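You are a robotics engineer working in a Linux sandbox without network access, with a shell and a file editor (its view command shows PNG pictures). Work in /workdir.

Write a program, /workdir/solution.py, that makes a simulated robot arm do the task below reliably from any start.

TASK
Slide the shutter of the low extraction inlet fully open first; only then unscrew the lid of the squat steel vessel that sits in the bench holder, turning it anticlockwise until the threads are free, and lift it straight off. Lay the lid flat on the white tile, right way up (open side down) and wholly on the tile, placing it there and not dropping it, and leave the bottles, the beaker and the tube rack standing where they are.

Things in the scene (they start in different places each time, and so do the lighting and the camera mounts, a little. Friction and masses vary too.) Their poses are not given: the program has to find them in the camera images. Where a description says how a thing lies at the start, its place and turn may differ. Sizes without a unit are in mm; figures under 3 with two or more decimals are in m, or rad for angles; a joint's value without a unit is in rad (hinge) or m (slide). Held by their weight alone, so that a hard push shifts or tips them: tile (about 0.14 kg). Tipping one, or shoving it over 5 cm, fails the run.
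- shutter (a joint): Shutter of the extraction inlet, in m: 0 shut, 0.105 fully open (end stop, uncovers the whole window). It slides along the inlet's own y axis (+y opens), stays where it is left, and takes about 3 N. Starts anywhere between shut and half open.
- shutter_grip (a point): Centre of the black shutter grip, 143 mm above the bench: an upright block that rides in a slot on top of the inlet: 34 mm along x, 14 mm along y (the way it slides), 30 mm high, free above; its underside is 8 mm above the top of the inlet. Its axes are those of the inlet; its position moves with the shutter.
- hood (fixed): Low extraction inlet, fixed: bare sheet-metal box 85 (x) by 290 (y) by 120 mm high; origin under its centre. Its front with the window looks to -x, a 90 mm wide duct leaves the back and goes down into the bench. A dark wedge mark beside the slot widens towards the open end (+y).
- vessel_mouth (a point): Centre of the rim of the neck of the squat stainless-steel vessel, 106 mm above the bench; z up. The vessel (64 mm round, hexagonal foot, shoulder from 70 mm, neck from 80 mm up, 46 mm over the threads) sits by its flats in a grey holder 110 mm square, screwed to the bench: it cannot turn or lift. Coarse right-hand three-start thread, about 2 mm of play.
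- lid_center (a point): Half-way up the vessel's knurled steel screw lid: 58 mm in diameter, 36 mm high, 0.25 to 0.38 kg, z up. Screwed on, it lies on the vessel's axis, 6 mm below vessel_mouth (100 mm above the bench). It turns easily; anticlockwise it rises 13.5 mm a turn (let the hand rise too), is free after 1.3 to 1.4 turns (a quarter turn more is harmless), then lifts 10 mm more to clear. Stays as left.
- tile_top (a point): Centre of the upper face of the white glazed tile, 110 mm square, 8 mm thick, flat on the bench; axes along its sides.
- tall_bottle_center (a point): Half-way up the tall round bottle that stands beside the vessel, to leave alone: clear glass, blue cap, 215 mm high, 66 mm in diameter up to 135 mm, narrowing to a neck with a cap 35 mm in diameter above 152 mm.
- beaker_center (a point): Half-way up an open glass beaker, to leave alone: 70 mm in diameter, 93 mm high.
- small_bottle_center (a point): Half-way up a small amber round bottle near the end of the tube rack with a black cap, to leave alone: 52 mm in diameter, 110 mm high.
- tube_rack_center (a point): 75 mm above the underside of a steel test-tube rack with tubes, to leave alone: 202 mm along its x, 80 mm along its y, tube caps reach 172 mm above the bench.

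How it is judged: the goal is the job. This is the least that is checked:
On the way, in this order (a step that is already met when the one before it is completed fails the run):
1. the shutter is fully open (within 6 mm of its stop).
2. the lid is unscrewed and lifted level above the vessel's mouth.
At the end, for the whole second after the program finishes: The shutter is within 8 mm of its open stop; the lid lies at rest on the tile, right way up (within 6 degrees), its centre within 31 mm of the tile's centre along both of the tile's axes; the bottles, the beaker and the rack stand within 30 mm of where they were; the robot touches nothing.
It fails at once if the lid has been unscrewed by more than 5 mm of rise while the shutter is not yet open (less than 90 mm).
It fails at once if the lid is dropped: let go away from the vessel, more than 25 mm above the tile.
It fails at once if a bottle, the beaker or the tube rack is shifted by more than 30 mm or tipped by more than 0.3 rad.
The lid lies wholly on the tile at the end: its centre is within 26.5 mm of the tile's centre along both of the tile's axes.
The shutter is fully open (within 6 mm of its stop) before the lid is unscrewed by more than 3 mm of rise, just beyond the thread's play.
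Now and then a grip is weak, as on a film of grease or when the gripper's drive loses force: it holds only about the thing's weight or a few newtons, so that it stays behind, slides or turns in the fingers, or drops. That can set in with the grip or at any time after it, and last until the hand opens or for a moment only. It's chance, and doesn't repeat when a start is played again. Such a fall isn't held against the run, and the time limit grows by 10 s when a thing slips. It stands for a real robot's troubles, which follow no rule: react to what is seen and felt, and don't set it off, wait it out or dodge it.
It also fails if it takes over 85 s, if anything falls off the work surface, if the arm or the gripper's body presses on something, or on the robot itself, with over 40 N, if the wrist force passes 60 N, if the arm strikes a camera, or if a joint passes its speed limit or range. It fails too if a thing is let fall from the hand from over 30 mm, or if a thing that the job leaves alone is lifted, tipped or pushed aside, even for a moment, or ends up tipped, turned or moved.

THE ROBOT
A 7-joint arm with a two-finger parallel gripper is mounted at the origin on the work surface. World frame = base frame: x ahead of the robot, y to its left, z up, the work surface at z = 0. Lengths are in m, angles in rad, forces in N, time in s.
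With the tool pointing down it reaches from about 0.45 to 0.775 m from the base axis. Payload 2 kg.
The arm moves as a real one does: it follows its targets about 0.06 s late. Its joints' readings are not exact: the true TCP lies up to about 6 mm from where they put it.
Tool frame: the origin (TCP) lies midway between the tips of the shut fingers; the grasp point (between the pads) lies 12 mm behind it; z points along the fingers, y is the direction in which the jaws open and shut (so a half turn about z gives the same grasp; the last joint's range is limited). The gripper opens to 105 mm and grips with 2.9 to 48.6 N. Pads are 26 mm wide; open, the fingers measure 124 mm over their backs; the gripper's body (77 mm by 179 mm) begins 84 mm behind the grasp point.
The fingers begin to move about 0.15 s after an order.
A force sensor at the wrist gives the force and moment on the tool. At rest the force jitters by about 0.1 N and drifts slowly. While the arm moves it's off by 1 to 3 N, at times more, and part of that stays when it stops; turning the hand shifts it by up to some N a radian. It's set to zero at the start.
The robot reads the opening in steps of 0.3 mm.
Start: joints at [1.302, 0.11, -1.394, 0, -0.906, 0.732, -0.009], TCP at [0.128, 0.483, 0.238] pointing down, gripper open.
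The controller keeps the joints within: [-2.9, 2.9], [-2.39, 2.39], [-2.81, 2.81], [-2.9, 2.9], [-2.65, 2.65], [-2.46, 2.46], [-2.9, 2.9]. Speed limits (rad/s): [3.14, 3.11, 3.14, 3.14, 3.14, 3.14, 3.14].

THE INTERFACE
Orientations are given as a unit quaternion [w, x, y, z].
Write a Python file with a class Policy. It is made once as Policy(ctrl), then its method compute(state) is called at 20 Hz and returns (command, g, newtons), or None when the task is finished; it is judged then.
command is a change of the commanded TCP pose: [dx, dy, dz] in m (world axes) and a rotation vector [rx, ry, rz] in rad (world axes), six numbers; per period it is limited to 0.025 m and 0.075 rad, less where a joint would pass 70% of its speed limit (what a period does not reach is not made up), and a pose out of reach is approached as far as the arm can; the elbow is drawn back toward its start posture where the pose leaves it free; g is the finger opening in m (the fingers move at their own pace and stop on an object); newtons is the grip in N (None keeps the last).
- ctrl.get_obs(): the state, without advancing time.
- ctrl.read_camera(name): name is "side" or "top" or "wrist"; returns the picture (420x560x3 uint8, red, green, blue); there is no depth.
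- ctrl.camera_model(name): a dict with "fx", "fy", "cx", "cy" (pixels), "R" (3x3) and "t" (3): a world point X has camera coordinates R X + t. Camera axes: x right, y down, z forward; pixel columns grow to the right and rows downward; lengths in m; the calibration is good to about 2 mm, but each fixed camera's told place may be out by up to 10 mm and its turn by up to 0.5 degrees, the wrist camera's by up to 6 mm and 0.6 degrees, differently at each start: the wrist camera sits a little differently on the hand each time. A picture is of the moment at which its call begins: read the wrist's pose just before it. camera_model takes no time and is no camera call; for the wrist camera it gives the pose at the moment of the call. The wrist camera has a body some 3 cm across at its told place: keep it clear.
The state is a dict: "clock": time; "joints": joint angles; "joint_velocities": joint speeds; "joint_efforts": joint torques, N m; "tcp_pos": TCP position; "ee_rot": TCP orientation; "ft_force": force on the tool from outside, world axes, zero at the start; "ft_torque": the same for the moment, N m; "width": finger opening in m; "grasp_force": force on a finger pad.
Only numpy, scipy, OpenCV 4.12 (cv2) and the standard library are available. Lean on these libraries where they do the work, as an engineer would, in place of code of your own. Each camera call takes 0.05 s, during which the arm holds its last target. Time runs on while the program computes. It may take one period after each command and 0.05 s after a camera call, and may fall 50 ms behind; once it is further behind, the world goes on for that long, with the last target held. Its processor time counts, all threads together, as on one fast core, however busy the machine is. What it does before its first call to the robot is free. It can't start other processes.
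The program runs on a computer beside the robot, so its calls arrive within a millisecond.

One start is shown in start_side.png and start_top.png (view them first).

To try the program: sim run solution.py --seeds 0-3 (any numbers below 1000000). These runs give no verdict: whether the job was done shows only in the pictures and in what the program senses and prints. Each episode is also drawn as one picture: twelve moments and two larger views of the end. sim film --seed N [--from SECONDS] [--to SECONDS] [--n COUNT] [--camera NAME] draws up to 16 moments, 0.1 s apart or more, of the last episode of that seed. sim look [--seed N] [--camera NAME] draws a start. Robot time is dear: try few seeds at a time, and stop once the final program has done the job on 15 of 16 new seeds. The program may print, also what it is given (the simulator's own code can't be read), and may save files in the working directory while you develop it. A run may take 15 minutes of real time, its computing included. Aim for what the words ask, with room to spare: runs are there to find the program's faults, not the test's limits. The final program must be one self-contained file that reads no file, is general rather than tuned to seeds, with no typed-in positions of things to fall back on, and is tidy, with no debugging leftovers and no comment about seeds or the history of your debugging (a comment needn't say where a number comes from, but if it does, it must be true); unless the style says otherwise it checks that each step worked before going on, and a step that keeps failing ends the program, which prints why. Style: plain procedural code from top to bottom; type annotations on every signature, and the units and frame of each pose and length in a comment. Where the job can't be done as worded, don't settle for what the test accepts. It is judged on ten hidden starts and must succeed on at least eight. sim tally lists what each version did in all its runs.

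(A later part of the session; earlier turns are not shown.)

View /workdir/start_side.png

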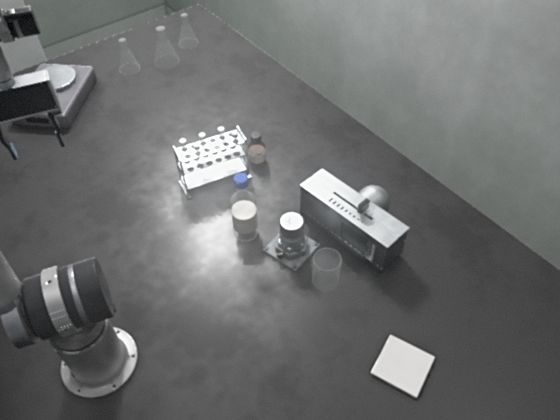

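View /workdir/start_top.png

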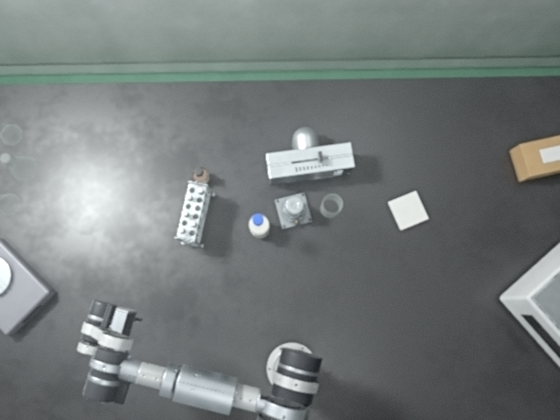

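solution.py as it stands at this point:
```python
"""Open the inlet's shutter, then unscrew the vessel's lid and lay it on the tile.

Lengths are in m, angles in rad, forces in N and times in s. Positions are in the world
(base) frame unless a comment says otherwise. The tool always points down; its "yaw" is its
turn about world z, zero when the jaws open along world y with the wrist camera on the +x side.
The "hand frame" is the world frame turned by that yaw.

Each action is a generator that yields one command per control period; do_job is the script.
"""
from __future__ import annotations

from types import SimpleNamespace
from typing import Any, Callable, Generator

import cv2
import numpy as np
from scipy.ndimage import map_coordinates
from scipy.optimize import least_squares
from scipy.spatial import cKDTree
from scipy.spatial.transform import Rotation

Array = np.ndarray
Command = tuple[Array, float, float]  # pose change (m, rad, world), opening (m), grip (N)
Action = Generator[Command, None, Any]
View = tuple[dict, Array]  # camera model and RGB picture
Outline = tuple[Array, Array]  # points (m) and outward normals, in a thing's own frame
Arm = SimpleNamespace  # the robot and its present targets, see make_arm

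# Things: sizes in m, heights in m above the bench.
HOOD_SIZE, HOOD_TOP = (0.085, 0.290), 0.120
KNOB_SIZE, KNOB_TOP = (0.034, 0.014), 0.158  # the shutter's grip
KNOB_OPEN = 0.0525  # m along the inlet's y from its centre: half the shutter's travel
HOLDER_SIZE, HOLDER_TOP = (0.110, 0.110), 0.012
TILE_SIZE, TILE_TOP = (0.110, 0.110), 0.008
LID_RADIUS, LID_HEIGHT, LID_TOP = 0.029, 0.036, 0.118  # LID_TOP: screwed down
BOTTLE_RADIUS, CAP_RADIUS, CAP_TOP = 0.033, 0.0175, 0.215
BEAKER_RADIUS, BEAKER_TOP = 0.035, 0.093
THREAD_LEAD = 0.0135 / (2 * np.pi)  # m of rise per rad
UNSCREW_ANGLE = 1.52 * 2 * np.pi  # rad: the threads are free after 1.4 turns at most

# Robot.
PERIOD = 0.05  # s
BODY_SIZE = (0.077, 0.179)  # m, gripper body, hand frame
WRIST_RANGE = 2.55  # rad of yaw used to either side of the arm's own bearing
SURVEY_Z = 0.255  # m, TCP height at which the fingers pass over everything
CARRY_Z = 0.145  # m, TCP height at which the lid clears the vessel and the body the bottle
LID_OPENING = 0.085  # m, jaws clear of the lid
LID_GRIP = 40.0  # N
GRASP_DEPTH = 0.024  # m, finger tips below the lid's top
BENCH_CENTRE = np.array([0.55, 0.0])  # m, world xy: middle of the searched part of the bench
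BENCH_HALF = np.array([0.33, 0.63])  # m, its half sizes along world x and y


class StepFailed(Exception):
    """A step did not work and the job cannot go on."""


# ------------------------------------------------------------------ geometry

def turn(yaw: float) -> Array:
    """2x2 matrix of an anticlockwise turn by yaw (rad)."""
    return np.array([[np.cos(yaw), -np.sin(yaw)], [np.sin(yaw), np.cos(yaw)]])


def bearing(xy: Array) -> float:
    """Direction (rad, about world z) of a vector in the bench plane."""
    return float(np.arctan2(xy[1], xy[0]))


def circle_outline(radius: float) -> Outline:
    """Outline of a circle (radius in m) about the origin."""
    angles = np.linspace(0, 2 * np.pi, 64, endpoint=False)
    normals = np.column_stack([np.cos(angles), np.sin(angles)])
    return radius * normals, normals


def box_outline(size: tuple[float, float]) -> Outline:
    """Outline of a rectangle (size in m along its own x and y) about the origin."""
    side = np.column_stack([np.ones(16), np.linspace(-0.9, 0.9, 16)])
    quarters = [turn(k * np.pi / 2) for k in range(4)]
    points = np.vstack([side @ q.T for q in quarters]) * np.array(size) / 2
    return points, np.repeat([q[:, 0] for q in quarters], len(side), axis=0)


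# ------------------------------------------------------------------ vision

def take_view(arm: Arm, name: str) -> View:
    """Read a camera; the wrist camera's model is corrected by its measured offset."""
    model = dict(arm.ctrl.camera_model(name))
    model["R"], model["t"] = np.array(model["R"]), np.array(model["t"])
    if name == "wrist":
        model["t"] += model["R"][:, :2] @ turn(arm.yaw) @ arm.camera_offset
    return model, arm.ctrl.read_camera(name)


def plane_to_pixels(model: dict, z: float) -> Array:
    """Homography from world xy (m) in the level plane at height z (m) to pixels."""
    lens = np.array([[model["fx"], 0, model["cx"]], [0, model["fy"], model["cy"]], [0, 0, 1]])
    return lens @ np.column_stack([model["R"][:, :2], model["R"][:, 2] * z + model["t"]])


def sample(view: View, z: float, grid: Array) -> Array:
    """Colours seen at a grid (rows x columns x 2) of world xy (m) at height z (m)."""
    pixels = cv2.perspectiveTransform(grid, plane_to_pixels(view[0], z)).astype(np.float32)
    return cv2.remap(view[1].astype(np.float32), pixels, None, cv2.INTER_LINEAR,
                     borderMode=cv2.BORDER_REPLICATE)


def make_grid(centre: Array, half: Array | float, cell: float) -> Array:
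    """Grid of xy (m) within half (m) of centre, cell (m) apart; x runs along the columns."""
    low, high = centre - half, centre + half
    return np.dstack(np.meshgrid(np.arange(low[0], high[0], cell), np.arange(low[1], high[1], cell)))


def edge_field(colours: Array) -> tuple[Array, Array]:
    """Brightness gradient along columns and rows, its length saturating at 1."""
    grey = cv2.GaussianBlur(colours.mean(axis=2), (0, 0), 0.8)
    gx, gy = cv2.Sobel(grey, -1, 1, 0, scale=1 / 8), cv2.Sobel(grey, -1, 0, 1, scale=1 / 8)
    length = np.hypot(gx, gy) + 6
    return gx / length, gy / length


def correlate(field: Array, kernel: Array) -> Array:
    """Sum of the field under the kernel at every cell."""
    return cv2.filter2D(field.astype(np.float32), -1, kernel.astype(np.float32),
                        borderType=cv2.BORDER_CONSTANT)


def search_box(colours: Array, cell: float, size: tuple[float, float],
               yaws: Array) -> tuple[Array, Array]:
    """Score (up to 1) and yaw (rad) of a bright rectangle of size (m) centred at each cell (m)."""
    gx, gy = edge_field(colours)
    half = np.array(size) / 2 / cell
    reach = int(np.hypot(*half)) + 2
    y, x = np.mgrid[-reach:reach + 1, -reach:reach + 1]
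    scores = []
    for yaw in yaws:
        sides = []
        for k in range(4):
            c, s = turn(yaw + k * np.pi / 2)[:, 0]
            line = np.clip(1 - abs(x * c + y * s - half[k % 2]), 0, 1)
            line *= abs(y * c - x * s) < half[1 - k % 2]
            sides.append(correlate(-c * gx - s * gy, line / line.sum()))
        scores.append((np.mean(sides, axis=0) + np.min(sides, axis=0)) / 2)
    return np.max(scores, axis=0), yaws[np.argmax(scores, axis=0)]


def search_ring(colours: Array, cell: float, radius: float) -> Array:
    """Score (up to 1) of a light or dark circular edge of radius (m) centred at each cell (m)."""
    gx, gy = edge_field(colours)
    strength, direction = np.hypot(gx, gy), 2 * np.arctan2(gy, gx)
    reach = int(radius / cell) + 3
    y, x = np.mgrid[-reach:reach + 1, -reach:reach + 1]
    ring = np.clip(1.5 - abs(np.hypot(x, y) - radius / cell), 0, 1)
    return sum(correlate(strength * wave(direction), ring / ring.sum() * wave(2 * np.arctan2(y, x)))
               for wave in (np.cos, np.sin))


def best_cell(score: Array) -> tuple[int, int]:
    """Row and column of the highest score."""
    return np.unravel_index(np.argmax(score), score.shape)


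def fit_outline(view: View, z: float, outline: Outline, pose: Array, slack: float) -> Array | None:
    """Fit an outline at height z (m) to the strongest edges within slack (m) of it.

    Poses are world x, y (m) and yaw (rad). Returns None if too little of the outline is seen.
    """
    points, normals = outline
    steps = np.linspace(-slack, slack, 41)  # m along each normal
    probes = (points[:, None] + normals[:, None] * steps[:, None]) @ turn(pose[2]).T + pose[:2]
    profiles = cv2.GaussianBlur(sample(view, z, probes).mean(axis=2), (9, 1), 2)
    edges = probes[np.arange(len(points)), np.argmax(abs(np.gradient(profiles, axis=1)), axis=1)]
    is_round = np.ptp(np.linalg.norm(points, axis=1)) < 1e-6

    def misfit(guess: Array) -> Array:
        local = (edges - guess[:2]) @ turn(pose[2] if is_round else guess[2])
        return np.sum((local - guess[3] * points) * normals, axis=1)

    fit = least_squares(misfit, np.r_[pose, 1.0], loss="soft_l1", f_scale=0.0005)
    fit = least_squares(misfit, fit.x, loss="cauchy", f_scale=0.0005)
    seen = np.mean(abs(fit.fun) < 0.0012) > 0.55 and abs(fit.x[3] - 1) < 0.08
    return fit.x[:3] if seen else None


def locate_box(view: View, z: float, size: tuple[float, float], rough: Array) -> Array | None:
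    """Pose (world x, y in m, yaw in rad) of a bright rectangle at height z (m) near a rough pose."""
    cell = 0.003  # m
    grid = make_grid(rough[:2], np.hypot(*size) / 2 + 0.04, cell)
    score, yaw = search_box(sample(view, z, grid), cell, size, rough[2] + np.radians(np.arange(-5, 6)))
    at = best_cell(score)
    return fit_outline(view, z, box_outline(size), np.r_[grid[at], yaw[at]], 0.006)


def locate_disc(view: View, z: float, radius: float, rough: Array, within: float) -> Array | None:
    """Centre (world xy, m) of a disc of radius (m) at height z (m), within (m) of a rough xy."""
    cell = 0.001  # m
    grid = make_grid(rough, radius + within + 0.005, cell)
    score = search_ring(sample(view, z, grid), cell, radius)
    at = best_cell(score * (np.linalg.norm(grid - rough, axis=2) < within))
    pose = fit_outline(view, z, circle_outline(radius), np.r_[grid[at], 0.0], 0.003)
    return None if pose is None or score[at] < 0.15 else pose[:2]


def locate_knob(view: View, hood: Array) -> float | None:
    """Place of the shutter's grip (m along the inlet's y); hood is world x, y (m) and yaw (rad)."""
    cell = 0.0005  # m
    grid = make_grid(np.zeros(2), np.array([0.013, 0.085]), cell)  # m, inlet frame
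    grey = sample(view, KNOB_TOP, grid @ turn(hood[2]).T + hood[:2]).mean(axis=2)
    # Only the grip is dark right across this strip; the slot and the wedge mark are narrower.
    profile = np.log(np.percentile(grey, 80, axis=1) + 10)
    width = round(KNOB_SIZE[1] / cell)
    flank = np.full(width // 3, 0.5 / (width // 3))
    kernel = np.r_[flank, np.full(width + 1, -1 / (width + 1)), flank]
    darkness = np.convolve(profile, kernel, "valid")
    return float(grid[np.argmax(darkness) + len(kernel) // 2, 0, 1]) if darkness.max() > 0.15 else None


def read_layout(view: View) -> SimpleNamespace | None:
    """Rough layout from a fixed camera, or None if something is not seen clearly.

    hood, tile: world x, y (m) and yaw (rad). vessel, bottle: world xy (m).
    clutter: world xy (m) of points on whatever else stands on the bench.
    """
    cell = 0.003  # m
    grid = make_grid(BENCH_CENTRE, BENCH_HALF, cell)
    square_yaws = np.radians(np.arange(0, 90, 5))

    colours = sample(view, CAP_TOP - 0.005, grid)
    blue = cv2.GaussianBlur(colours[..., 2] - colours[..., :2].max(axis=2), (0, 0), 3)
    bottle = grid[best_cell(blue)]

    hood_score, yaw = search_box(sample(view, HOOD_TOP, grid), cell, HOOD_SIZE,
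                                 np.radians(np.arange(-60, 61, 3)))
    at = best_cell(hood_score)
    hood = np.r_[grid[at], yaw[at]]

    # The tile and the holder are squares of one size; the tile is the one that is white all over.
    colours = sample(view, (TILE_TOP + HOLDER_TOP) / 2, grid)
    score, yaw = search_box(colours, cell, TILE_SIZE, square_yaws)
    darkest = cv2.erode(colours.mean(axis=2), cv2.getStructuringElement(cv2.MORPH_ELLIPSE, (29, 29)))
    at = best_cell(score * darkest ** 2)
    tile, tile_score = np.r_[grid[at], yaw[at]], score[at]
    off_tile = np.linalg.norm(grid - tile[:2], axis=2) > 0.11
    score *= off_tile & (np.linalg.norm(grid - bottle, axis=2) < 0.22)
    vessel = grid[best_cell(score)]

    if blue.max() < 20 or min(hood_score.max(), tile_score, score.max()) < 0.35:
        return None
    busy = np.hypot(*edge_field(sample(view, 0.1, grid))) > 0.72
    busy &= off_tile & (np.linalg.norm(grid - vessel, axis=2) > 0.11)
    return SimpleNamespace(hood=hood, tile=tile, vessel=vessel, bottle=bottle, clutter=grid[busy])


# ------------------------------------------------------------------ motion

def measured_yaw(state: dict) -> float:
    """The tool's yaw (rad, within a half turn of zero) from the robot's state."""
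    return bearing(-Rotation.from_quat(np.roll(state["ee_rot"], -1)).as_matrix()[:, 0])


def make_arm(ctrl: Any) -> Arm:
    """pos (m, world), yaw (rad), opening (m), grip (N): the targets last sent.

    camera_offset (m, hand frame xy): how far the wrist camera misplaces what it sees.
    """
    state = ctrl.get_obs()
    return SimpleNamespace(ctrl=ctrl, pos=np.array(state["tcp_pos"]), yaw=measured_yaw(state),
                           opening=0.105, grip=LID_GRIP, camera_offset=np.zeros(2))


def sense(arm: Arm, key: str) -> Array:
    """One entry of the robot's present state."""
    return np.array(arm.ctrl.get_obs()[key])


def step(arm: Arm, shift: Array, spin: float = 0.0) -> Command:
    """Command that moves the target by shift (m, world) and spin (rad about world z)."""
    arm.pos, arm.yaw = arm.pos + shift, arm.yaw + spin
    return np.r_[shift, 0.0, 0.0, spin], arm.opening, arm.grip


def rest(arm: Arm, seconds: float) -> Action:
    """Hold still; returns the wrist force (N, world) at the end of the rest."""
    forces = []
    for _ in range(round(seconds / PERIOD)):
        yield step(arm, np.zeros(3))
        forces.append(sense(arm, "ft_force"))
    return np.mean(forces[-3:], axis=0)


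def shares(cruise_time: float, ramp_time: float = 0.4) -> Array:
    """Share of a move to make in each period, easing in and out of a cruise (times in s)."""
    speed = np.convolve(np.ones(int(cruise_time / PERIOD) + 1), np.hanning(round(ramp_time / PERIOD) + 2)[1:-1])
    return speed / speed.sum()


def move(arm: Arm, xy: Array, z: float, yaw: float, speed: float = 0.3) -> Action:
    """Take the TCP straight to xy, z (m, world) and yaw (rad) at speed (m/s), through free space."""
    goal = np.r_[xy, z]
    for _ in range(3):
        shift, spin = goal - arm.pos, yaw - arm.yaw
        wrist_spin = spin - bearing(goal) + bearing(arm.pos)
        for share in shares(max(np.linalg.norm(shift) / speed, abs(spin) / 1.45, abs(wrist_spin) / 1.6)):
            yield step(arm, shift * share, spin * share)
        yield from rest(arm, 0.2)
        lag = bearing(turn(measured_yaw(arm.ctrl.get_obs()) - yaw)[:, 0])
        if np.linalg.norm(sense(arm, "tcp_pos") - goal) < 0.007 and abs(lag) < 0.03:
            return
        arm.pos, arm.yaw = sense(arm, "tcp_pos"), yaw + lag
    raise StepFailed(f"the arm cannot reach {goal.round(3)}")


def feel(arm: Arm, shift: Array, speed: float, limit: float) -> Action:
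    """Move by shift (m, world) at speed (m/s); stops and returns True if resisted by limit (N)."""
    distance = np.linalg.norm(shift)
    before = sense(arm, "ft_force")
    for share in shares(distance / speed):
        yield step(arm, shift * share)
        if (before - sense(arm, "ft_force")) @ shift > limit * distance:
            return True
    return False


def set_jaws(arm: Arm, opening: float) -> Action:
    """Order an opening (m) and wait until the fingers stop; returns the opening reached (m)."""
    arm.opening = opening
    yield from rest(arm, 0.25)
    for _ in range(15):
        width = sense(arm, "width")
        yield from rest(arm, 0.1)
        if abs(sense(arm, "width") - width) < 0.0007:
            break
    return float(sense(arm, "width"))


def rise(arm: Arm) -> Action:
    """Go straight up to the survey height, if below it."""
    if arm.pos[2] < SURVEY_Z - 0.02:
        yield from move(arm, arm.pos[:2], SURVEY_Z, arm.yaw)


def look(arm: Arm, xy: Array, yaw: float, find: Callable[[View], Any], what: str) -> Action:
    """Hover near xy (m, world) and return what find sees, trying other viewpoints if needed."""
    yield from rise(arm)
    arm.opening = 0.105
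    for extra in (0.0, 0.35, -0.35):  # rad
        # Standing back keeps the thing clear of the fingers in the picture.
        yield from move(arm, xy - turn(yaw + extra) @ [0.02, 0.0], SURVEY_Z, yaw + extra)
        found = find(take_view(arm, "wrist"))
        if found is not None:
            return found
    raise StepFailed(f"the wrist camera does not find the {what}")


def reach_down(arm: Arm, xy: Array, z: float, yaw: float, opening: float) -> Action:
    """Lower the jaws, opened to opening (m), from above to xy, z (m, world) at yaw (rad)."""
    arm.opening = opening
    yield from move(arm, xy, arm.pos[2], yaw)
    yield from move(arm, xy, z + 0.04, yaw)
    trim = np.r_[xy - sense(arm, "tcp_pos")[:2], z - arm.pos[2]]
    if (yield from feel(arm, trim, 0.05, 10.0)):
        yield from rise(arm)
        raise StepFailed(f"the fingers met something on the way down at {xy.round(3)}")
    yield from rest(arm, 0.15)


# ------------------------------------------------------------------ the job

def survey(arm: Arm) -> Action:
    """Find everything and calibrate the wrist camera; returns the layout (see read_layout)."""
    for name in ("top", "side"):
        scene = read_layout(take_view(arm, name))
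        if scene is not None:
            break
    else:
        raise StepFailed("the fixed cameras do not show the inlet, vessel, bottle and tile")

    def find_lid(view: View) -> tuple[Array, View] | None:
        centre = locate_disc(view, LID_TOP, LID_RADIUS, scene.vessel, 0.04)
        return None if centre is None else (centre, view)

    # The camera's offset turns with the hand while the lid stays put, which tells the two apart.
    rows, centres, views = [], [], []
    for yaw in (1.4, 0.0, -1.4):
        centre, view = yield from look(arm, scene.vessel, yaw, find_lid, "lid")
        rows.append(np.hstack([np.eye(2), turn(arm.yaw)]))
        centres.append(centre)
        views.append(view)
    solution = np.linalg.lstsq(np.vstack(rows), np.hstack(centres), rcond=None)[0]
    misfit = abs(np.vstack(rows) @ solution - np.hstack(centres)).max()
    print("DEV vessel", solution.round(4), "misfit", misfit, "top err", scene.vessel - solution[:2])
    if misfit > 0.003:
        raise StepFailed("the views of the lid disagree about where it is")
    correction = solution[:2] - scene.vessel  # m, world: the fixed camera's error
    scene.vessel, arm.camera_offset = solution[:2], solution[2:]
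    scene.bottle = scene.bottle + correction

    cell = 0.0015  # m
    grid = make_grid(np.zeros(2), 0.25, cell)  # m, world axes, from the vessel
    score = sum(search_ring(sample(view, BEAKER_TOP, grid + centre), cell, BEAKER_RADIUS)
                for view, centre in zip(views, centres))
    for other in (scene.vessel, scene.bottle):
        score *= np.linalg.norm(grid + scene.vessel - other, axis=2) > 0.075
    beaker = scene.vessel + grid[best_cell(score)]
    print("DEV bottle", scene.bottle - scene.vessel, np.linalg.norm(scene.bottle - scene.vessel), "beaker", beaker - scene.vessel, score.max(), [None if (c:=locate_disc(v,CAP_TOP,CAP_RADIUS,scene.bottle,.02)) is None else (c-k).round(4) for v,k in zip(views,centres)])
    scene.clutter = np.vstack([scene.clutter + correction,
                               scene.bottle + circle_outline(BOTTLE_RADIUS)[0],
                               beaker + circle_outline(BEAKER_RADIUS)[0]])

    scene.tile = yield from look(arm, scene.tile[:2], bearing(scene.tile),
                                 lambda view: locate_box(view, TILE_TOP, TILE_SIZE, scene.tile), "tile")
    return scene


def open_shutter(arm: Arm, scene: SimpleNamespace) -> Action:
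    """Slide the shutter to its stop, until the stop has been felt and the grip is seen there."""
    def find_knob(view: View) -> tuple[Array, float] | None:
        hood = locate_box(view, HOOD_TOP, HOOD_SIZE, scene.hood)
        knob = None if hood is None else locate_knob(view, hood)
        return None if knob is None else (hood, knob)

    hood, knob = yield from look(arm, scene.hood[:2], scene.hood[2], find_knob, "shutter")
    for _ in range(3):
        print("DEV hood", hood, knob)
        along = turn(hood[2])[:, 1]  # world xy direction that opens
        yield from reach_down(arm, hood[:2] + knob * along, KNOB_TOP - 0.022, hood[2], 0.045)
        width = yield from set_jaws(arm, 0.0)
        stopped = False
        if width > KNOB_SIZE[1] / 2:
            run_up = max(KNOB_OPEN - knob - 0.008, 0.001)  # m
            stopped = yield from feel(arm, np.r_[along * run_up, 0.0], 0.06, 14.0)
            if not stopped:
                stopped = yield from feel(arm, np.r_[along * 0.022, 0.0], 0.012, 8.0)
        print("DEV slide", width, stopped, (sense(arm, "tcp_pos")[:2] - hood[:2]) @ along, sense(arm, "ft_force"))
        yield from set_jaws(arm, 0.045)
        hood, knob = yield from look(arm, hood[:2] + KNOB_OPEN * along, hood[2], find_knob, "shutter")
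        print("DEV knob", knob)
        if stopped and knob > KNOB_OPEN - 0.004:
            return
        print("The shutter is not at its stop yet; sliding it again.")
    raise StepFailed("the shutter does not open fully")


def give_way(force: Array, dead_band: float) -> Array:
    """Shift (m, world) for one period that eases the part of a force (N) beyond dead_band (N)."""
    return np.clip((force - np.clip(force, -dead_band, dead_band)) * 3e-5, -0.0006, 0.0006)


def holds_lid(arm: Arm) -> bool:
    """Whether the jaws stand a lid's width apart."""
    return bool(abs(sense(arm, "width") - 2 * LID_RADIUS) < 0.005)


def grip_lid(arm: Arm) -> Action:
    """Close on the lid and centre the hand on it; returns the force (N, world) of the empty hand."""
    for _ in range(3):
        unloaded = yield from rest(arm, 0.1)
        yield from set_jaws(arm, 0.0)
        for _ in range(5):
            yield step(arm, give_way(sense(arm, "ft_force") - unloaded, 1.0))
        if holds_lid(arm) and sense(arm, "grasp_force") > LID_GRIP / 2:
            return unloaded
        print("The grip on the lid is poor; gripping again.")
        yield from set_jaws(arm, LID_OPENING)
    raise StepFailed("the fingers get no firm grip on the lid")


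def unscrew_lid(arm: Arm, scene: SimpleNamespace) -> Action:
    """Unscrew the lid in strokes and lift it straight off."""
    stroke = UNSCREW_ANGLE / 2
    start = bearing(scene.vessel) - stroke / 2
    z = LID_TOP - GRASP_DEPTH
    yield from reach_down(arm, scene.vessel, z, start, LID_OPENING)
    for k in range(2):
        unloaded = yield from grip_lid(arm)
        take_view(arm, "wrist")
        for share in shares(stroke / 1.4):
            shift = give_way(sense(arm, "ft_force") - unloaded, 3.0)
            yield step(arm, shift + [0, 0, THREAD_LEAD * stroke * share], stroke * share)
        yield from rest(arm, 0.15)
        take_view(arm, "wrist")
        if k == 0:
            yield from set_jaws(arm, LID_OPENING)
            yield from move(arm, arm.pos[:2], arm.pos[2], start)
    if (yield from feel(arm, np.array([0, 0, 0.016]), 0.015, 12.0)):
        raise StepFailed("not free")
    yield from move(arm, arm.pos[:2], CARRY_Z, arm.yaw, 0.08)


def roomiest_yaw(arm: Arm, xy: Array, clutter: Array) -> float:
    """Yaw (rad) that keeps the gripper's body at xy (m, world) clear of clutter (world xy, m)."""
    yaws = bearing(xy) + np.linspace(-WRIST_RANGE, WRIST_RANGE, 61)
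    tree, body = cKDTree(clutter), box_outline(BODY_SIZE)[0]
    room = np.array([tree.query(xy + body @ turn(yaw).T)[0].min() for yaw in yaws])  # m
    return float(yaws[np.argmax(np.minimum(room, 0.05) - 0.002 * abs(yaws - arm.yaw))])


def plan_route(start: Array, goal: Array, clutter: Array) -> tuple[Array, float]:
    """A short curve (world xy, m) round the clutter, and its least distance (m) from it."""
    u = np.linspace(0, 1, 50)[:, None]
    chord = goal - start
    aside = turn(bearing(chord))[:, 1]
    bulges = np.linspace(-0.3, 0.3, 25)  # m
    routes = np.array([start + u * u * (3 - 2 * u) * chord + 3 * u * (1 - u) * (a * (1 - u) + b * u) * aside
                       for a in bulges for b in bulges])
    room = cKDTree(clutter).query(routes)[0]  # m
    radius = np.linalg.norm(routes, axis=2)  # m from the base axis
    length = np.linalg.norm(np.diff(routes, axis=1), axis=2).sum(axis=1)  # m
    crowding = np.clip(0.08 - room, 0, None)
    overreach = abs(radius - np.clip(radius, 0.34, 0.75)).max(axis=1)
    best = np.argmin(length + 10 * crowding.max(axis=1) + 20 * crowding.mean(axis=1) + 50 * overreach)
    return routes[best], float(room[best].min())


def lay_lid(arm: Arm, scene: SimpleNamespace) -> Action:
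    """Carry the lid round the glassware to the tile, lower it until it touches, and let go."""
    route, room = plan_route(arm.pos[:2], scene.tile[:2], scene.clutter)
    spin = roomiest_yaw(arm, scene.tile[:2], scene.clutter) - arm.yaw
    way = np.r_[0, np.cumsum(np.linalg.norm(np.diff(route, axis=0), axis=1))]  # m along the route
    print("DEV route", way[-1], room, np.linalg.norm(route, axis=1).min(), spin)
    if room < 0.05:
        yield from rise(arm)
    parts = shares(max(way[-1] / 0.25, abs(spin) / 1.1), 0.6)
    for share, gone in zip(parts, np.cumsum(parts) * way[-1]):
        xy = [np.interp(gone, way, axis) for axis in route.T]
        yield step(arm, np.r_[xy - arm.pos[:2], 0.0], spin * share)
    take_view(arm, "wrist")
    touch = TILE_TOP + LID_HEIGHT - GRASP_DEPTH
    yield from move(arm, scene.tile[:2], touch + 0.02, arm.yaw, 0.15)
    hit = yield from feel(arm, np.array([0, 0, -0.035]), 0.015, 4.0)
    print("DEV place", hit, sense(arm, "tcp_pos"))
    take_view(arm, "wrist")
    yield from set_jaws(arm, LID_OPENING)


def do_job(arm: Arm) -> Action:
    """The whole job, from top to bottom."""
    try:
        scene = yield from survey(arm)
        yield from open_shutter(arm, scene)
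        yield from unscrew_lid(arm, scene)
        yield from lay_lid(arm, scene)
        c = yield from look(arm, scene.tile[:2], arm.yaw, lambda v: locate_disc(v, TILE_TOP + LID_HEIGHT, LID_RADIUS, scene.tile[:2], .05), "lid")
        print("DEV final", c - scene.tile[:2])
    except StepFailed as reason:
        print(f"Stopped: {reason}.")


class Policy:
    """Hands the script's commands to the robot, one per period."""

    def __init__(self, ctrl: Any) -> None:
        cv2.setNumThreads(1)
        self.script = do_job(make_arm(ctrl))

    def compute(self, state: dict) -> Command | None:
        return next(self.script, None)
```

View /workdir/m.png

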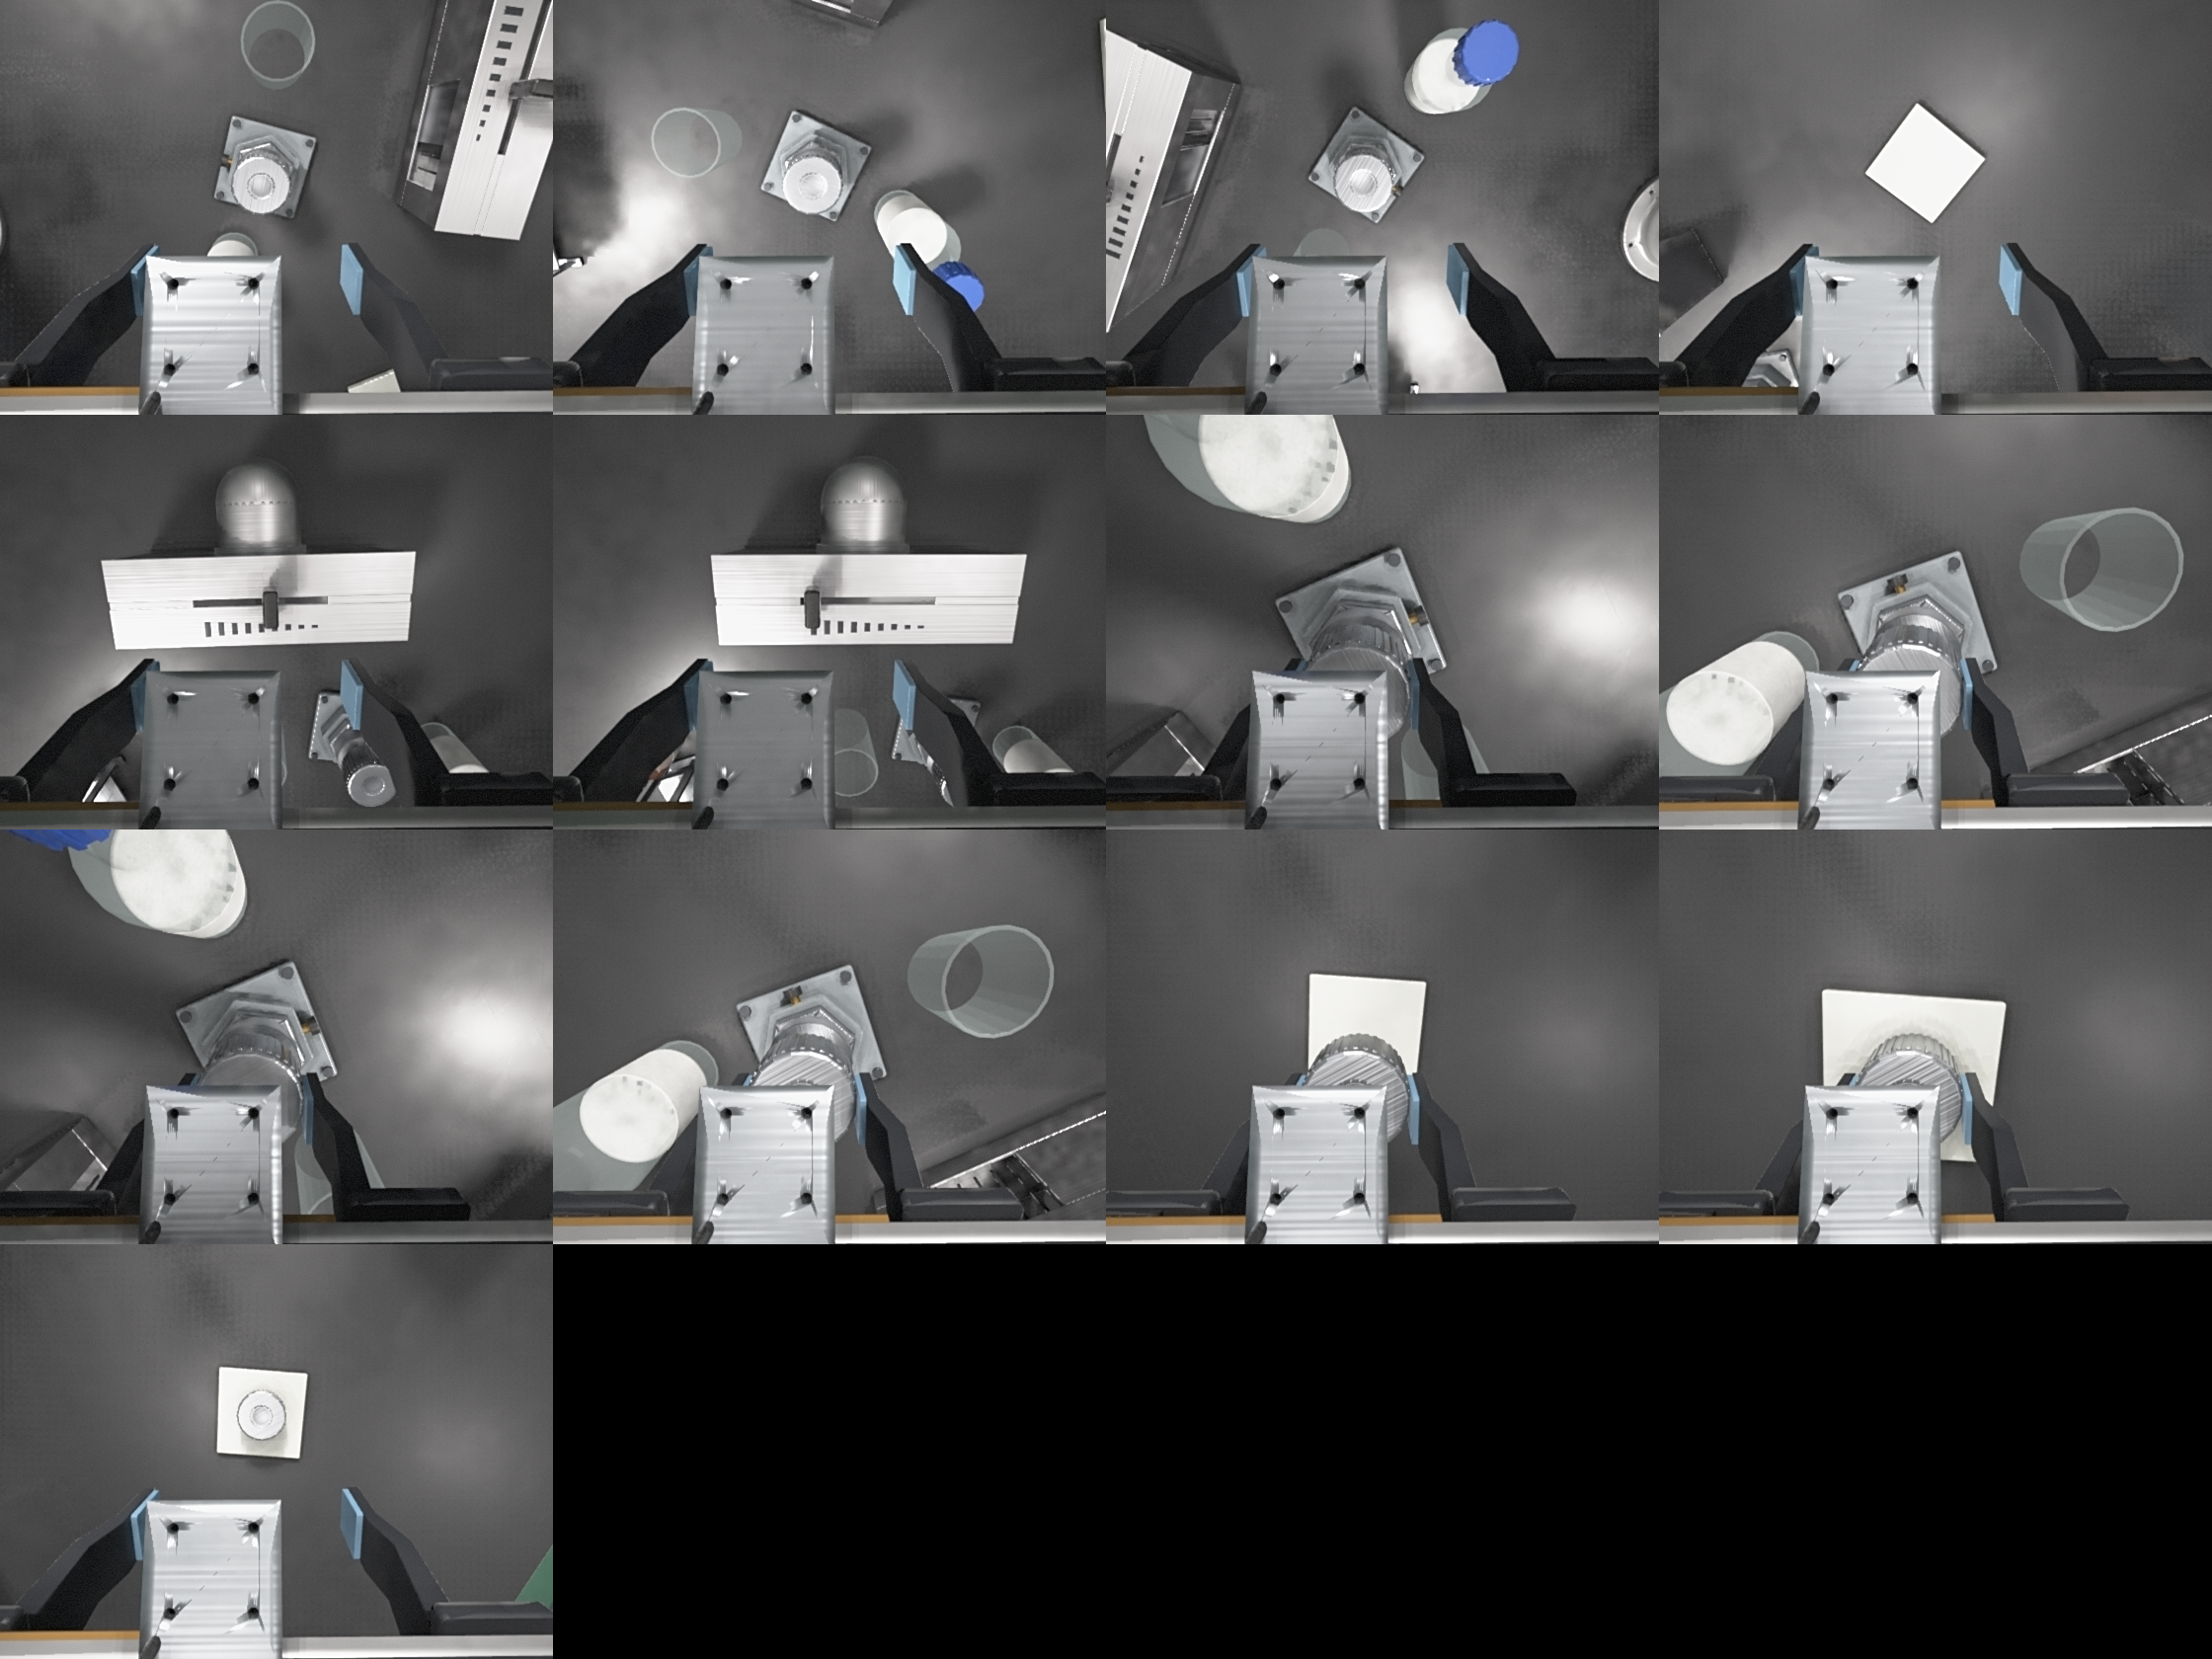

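```bash
cd /workdir; cat > ed.py <<'E'
s=open('solution.py').read()
def rep(a,b):
    global s
    assert s.count(a)==1,a
    s=s.replace(a,b)
def between(a,b,new):
    global s
    i=s.index(a);j=s.index(b,i);s=s[:i]+new+s[j:]
def save(): open('solution.py','w').write(s)
E
cat > e1.py <<'E'
from ed import *
rep("from scipy.ndimage import map_coordinates\n","")
rep("CARRY_Z = 0.145","CARRY_Z = 0.155")
rep("UNSCREW_ANGLE = 1.52 * 2 * np.pi","UNSCREW_ANGLE = 1.55 * 2 * np.pi")
rep(", [None if (c:=locate_disc(v,CAP_TOP,CAP_RADIUS,scene.bottle,.02)) is None else (c-k).round(4) for v,k in zip(views,centres)]","")
rep('''def rise(arm''','''def relax(arm: Arm) -> Command:
    """Command that brings the target back to where the hand is, so that it stops pulling."""
    return step(arm, sense(arm, "tcp_pos") - arm.pos)


def rise(arm''')
between("            run_up =","        print(\"DEV slide",'''            stopped = yield from feel(arm, np.r_[along * max(KNOB_OPEN - knob - 0.004, 0.001), 0.0], 0.07, 14.0)
            if not stopped:
                stopped = yield from feel(arm, np.r_[along * 0.025, 0.0], 0.02, 8.0)
            yield relax(arm)
''')
rep("if stopped and knob > KNOB_OPEN - 0.004:","if KNOB_OPEN - knob < (0.004 if stopped else 0.002):")
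rep("until the stop has been felt and the grip is seen there","until the grip is seen there")
between("def unscrew_lid","def roomiest_yaw",'''def stroke_window(scene: SimpleNamespace) -> tuple[float, float]:
    """Middle yaw and width (rad) of the sector in which the hand can turn on the lid."""
    to_bottle = scene.bottle - scene.vessel  # m, world
    distance, keep_off = np.linalg.norm(to_bottle), CAP_RADIUS + 0.005  # m
    if distance > np.hypot(*BODY_SIZE) / 2 + keep_off:
        return bearing(scene.vessel), 2 * WRIST_RANGE
    # The body's ends would sweep the bottle's cap, so a flat side has to keep facing it.
    facing = to_bottle if to_bottle @ scene.vessel > 0 else -to_bottle
    return bearing(facing), 2 * np.arccos((BODY_SIZE[0] / 2 + keep_off) / distance)


def turn_lid(arm: Arm, angle: float, unloaded: Array) -> Action:
    """Turn the held lid anticlockwise by angle (rad), rising with it; unloaded is in N, world."""
    for share in shares(angle / 1.45):
        shift = give_way(sense(arm, "ft_force") - unloaded, 3.0)
        yield step(arm, shift + [0.0, 0.0, THREAD_LEAD * angle * share], angle * share)
        if not holds_lid(arm):
            return


def unscrew_lid(arm: Arm, scene: SimpleNamespace, risen: float) -> Action:
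    """Unscrew the lid, already up by risen (m), and lift it off; returns whether it came off."""
    middle, widest = stroke_window(scene)
    angle = max(UNSCREW_ANGLE - risen / THREAD_LEAD, np.pi / 2)
    count = int(np.ceil(angle / widest))
    stroke = angle / count
    for k in range(count):
        z = LID_TOP + risen + k * stroke * THREAD_LEAD - GRASP_DEPTH  # m, TCP height
        if k == 0:
            yield from reach_down(arm, scene.vessel, z, middle - stroke / 2, LID_OPENING)
        else:
            yield relax(arm)
            yield from set_jaws(arm, LID_OPENING)
            yield from move(arm, scene.vessel, z, middle - stroke / 2)
        unloaded = yield from grip_lid(arm)
        yield from turn_lid(arm, stroke, unloaded)
        print("DEV stroke", round(float(sense(arm, "clock")), 1), sense(arm, "tcp_pos")[2] - z, sense(arm, "width"), sense(arm, "grasp_force"))
        if not holds_lid(arm):
            return False
    if (yield from feel(arm, np.array([0.0, 0.0, 0.018]), 0.02, 12.0)):
        yield relax(arm)
        return False
    return (yield from lift_lid(arm))


def lift_lid(arm: Arm) -> Action:
    """Lift straight to the carrying height; returns whether the lid is still in the hand."""
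    yield from move(arm, arm.pos[:2], max(CARRY_Z, arm.pos[2] + 0.01), arm.yaw, 0.12)
    return holds_lid(arm)


def pick_up_lid(arm: Arm, scene: SimpleNamespace, top: Array) -> Action:
    """Lift the loose lid whose top's centre is at top (m, world); returns whether it is held."""
    clutter = np.vstack([scene.clutter, scene.vessel + circle_outline(VESSEL_RADIUS)[0]])
    yield from reach_down(arm, top[:2], top[2] - GRASP_DEPTH, roomiest_yaw(arm, top[:2], clutter), LID_OPENING)
    yield from grip_lid(arm)
    return (yield from lift_lid(arm))


''')
rep("BEAKER_RADIUS, BEAKER_TOP = 0.035, 0.093\n","BEAKER_RADIUS, BEAKER_TOP = 0.035, 0.093\nVESSEL_RADIUS = 0.032\nBOSS_RADIUS = 0.013  # the ring in the middle of the lid's upper face\n")
between("def lay_lid","class Policy",'''def lay_lid(arm: Arm, scene: SimpleNamespace) -> Action:
    """Carry the lid round the glassware and lower it until it touches the tile, or is lost."""
    route, room = plan_route(arm.pos[:2], scene.tile[:2], scene.clutter)
    spin = roomiest_yaw(arm, scene.tile[:2], scene.clutter) - arm.yaw
    way = np.r_[0, np.cumsum(np.linalg.norm(np.diff(route, axis=0), axis=1))]  # m along the route
    print("DEV route", way[-1], room, np.linalg.norm(route, axis=1).min(), spin)
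    if room < 0.05:
        yield from rise(arm)
    parts = shares(max(way[-1] / 0.25, abs(spin) / 1.1), 0.6)
    for share, gone in zip(parts, np.cumsum(parts) * way[-1]):
        xy = [np.interp(gone, way, axis) for axis in route.T]
        yield step(arm, np.r_[xy - arm.pos[:2], 0.0], spin * share)
        if not holds_lid(arm):
            return
    yield from move(arm, scene.tile[:2], TILE_TOP + LID_HEIGHT + 0.004, arm.yaw, 0.15)
    if holds_lid(arm):
        touched = yield from feel(arm, np.array([0.0, 0.0, -0.045]), 0.025, 5.0)
        print("DEV place", touched, sense(arm, "tcp_pos"))
        if not touched and holds_lid(arm):
            raise StepFailed("the lid meets no tile, so it is not let go")
        yield relax(arm)


def find_lid(arm: Arm, scene: SimpleNamespace) -> Action:
    """Open the hand and look for the lid below it; returns the centre of its top (m, world)."""
    spot = sense(arm, "tcp_pos")[:2]
    yield from set_jaws(arm, LID_OPENING)
    yaw = bearing(spot) + np.clip(arm.yaw - bearing(spot), -2.0, 2.0)
    return (yield from look(arm, spot, yaw, lambda view: locate_lid(view, scene, spot), "lid right way up"))


def do_job(arm: Arm) -> Action:
    """The whole job, from top to bottom."""
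    try:
        scene = yield from survey(arm)
        yield from open_shutter(arm, scene)
        top = np.r_[scene.vessel, LID_TOP]  # m, world: centre of the lid's upper face
        for _ in range(5):
            if np.linalg.norm(top[:2] - scene.vessel) < 0.01:
                held = yield from unscrew_lid(arm, scene, max(top[2] - LID_TOP, 0.0))
            else:
                held = yield from pick_up_lid(arm, scene, top)
            if held:
                yield from lay_lid(arm, scene)
            top = yield from find_lid(arm, scene)
            print("DEV lid", round(float(sense(arm, "clock")), 1), top, top[:2] - scene.tile[:2])
            if abs((top[:2] - scene.tile[:2]) @ turn(scene.tile[2])).max() < 0.016:
                print("Done: the shutter is open and the lid lies on the tile.")
                return
            print("The lid is not on the middle of the tile; taking it again.")
        raise StepFailed("the lid keeps failing to reach the tile")
    except StepFailed as reason:
        print(f"Stopped: {reason}.")


''')
rep("def find_lid(view: View)","def find_centre(view: View)")
rep('yaw, find_lid, "lid")','yaw, find_centre, "lid")')
rep("def locate_knob",'''def locate_lid(view: View, scene: SimpleNamespace, spot: Array) -> Array | None:
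    """Centre (m, world) of the lid's upper face, on the vessel or lying near spot (world xy, m)."""
    eye = -view[0]["R"].T @ view[0]["t"]  # m, world
    z = LID_TOP + 0.01
    centre = locate_disc(view, z, LID_RADIUS, scene.vessel, 0.008) if np.linalg.norm(spot - scene.vessel) < 0.05 else None
    if centre is not None:
        ray = np.r_[centre, z] - eye
        return np.r_[scene.vessel, eye[2] + ray[2] * (ray[:2] @ (scene.vessel - eye[:2])) / (ray[:2] @ ray[:2])]
    z = LID_HEIGHT + TILE_TOP / 2
    centre = locate_disc(view, z, LID_RADIUS, spot, 0.08)
    return None if centre is None else np.r_[centre, z]


def locate_knob''')
save()
E
python3 e1.py; cat solution.py wrap.txt > dev.py; time sim run dev.py --seeds 10-17
```

```text
seed 10: ran (47.72 s, 1.07 s of it while the program computed)
  peaks (forces smoothed over 0.04 s; joint_speed as a share of its limit): {'wrist_N': 14.81, 'joint_speed': 0.47}
  printed:
    d/run_1799217365967.pkl
    DEV vessel [ 0.5416  0.0509 -0.005   0.006 ] misfit 0.00015365210924575545 top err [-0.0066  0.0031]
    DEV bottle [0.018 0.132] 0.13322161986704723 beaker [-0.0655 -0.115 ] 1.230721
    DEV hood [ 0.7078  0.0069 -0.3877] -0.024999999999999953
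    DEV slide 0.013728 True 0.05166449135219816 [-2.7569 -9.2166  8.2143]
    DEV knob 0.051000000000000115
    DEV stroke 26.7 0.01109446051868565 0.057408 39.99418300576508
    DEV stroke 35.8 0.011016947706822322 0.057408 39.996228693053126
    DEV route 0.30545556953491887 0.04836044165857596 0.5436477847769104 -0.9638348474744984
    DEV place True [ 0.577  -0.2371  0.0206]
    DEV lid 46.4 [ 0.5759 -0.2368  0.04  ] [-0.0009  0.0005]
    Done: the shutter is open and the lid lies on the tile.
seed 11: ran (48.99 s, 1.24 s of it while the program computed)
  peaks (forces smoothed over 0.04 s; joint_speed as a share of its limit): {'wrist_N': 20.81, 'joint_speed': 0.46}
  printed:
    d/run_1799217365910.pkl
    DEV vessel [ 0.4996 -0.0378 -0.0067 -0.002 ] misfit 6.716441076038554e-05 top err [-0.0186 -0.0012]
    DEV bottle [-0.075 -0.108] 0.13148764200486687 beaker [0.0365 0.1295] 1.2242975
    DEV hood [ 0.6435 -0.0576 -0.4   ] -0.018999999999999947
    DEV slide 0.013728 True 0.05291761433710596 [-9.1623 -6.6895 13.4184]
    DEV knob 0.051500000000000115
    DEV stroke 28.7 0.010924156983372596 0.05772 39.992257701815106
    DEV stroke 37.8 0.010928329637787573 0.05772 39.99913640145678
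    DEV route 0.5091629990293366 0.08284724948634735 0.40280087690543664 0.031075068846439624
    DEV place True [0.3538 0.4114 0.0207]
    DEV lid 47.7 [0.3553 0.4112 0.04  ] [0.0017 0.0001]
    Done: the shutter is open and the lid lies on the tile.
seed 12: ran (48.28 s, 0.88 s of it while the program computed)
  peaks (forces smoothed over 0.04 s; joint_speed as a share of its limit): {'wrist_N': 20.1, 'joint_speed': 0.45}
  printed:
    d/run_1799217365924.pkl
    DEV vessel [ 0.4846  0.0306 -0.001   0.0028] misfit 0.0001393834945781977 top err [-0.0036  0.0054]
    DEV bottle [-0.054 -0.117] 0.12886038956948728 beaker [0.0275 0.1355] 1.1633008
    DEV hood [0.6926 0.0643 0.3525] -0.04799999999999997
    DEV slide 0.013728 True 0.05330903565824166 [-1.1836 -7.8949 11.635 ]
    DEV knob 0.052000000000000116
    DEV stroke 28.2 0.010926251564061795 0.05772 39.991028340300545
    DEV stroke 37.3 0.011338073505432159 0.057408 39.9973459103785
    DEV route 0.3836533536594774 0.0802496164533566 0.4855355463134469 -0.5106594843044436
    DEV place True [ 0.4505 -0.2839  0.021 ]
    DEV lid 47.0 [ 0.4499 -0.2846  0.04  ] [-0.0004 -0.0005]
    Done: the shutter is open and the lid lies on the tile.
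seed 13: ran (48.58 s, 0.78 s of it while the program computed)
  peaks (forces smoothed over 0.04 s; joint_speed as a share of its limit): {'wrist_N': 24.57, 'joint_speed': 0.45}
  printed:
    d/run_1799217366202.pkl
    DEV vessel [ 0.5274  0.0604 -0.0015 -0.0026] misfit 0.00015625546548969638 top err [0.0076 0.0056]
    DEV bottle [0.018 0.129] 0.13024976007655456 beaker [-0.0625 -0.124 ] 1.0079374
    DEV hood [ 0.6785  0.0143 -0.0624] -0.049499999999999975
    DEV slide 0.013728 True 0.05201476545068306 [ 4.8879 -9.5651  1.2331]
    DEV knob 0.05350000000000012
    DEV stroke 27.9 0.011038477603189184 0.05772 39.992100595263764
    DEV stroke 37.0 0.011155348549973146 0.057408 39.99816398980329
    DEV route 0.5355572185220904 0.08005471693315373 0.3502744131792592 -0.7465280335929576
    DEV place True [ 0.357  -0.331   0.0208]
    DEV lid 47.3 [ 0.3567 -0.3296  0.04  ] [-0.0003  0.0015]
    Done: the shutter is open and the lid lies on the tile.
seed 14: ran (47.83 s, 1.12 s of it while the program computed)
  peaks (forces smoothed over 0.04 s; joint_speed as a share of its limit): {'wrist_N': 18.73, 'joint_speed': 0.49}
  printed:
    d/run_1799217405804.pkl
    DEV vessel [ 0.5547 -0.0889 -0.0044  0.0007] misfit 1.998599721864114e-05 top err [-0.0077  0.0079]
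    DEV bottle [-0.06   0.117] 0.1314876420048669 beaker [ 0.011 -0.133] 1.1843318
    DEV hood [0.6681 0.0176 0.2953] -0.02099999999999995
    DEV slide 0.013728 True 0.052741303807269775 [ -1.0913 -10.0943  11.0303]
    DEV knob 0.052000000000000116
    DEV stroke 28.0 0.010950682221741184 0.057408 39.9926636138116
    DEV stroke 37.1 0.010957819951085995 0.057408 39.999252296984196
    DEV route 0.22235219591136723 0.08633901245261769 0.4803582507336998 -1.6103209148311608
    DEV place True [ 0.4253 -0.2457  0.0198]
    DEV lid 46.5 [ 0.4262 -0.2462  0.04  ] [ 0.0009 -0.0002]
    Done: the shutter is open and the lid lies on the tile.
seed 15: ran (48.54 s, 1.04 s of it while the program computed)
  peaks (forces smoothed over 0.04 s; joint_speed as a share of its limit): {'wrist_N': 23.13, 'joint_speed': 0.46}
  printed:
    d/run_1799217406658.pkl
    DEV vessel [ 0.452   0.0283 -0.0035  0.0077] misfit 6.990915260868258e-05 top err [-0.007   0.0047]
    DEV bottle [0.033 0.132] 0.13606248564538292 beaker [-0.079  -0.1105] 0.97342
    DEV hood [ 0.6371 -0.029   0.1536] -0.025499999999999953
    DEV slide 0.01404 True 0.05282495203610585 [-4.7637 -9.2534 13.4072]
    DEV knob 0.052500000000000116
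    DEV stroke 28.1 0.011056177304826664 0.057408 39.99231051435345
    DEV stroke 37.2 0.011737385926656962 0.057408 39.99855606118217
    DEV route 0.48492451757953864 0.08133215073204204 0.4528128795571401 -0.6101819846810572
    DEV place True [ 0.5612 -0.4386  0.0218]
    DEV lid 47.2 [ 0.561  -0.4391  0.04  ] [-0.0005 -0.0006]
    Done: the shutter is open and the lid lies on the tile.
seed 16: ran (49.47 s, 1.07 s of it while the program computed)
  peaks (forces smoothed over 0.04 s; joint_speed as a share of its limit): {'wrist_N': 18.49, 'joint_speed': 0.46}
  printed:
    d/run_1799217408847.pkl
    DEV vessel [ 0.5107 -0.0378 -0.0064  0.0018] misfit 7.076286450702352e-05 top err [-0.0117 -0.0132]
    DEV bottle [0.    0.135] 0.13500000000000012 beaker [-0.034  -0.1285] 1.1095839
    DEV hood [0.6742 0.105  0.3863] -0.04299999999999997
    DEV slide 0.013728 True 0.054481125214369555 [ -2.873  -11.8434  13.1277]
    DEV knob 0.05400000000000012
    DEV stroke 29.1 0.009497094937858844 0.057408 39.99875305686146
    DEV stroke 38.2 0.00996647298377934 0.057408 39.99921412265394
    DEV route 0.5125999757471446 0.08175078519924296 0.3812744780505711 -0.03729307055320197
    DEV place True [0.5465 0.3266 0.0198]
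    DEV lid 48.2 [0.5475 0.3262 0.04  ] [ 0.0012 -0.0003]
    Done: the shutter is open and the lid lies on the tile.
seed 17: ran (49.23 s, 1.08 s of it while the program computed)
  peaks (forces smoothed over 0.04 s; joint_speed as a share of its limit): {'wrist_N': 23.38, 'joint_speed': 0.49}
  printed:
    d/run_1799217409136.pkl
    DEV vessel [0.4945 0.0009 0.001  0.0015] misfit 3.708015191195013e-05 top err [-0.0195  0.0081]
    DEV bottle [0.    0.132] 0.13200000000000012 beaker [-0.0415 -0.133 ] 1.1924579
    DEV hood [ 0.6346 -0.1548 -0.2195] -0.048999999999999974
    DEV slide 0.013728 True 0.0531779581679058 [-2.8693 -8.676  11.6653]
    DEV knob 0.05350000000000012
    DEV stroke 28.3 0.011016758041814748 0.05772 39.99156065401621
    DEV stroke 37.4 0.011325787620853928 0.057408 39.994160052174266
    DEV route 0.5896827750512301 0.0798275090562023 0.35513841201708235 -0.7040886240276263
    DEV place True [ 0.4344 -0.4629  0.0209]
    DEV lid 47.9 [ 0.4337 -0.4621  0.04  ] [-0.0005  0.001 ]
    Done: the shutter is open and the lid lies on the tile.
seed 10 drawn, picture: /workdir/pics/film_11_10.png
seed 11 drawn, picture: /workdir/pics/film_11_11.png
seed 12 drawn, picture: /workdir/pics/film_11_12.png
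seed 13 drawn, picture: /workdir/pics/film_11_13.png
seed 14 drawn, picture: /workdir/pics/film_11_14.png
seed 15 drawn, picture: /workdir/pics/film_11_15.png
seed 16 drawn, picture: /workdir/pics/film_11_16.png
seed 17 drawn, picture: /workdir/pics/film_11_17.png
8 run

real	1m32.227s
user	0m0.026s
sys	0m0.015s
```

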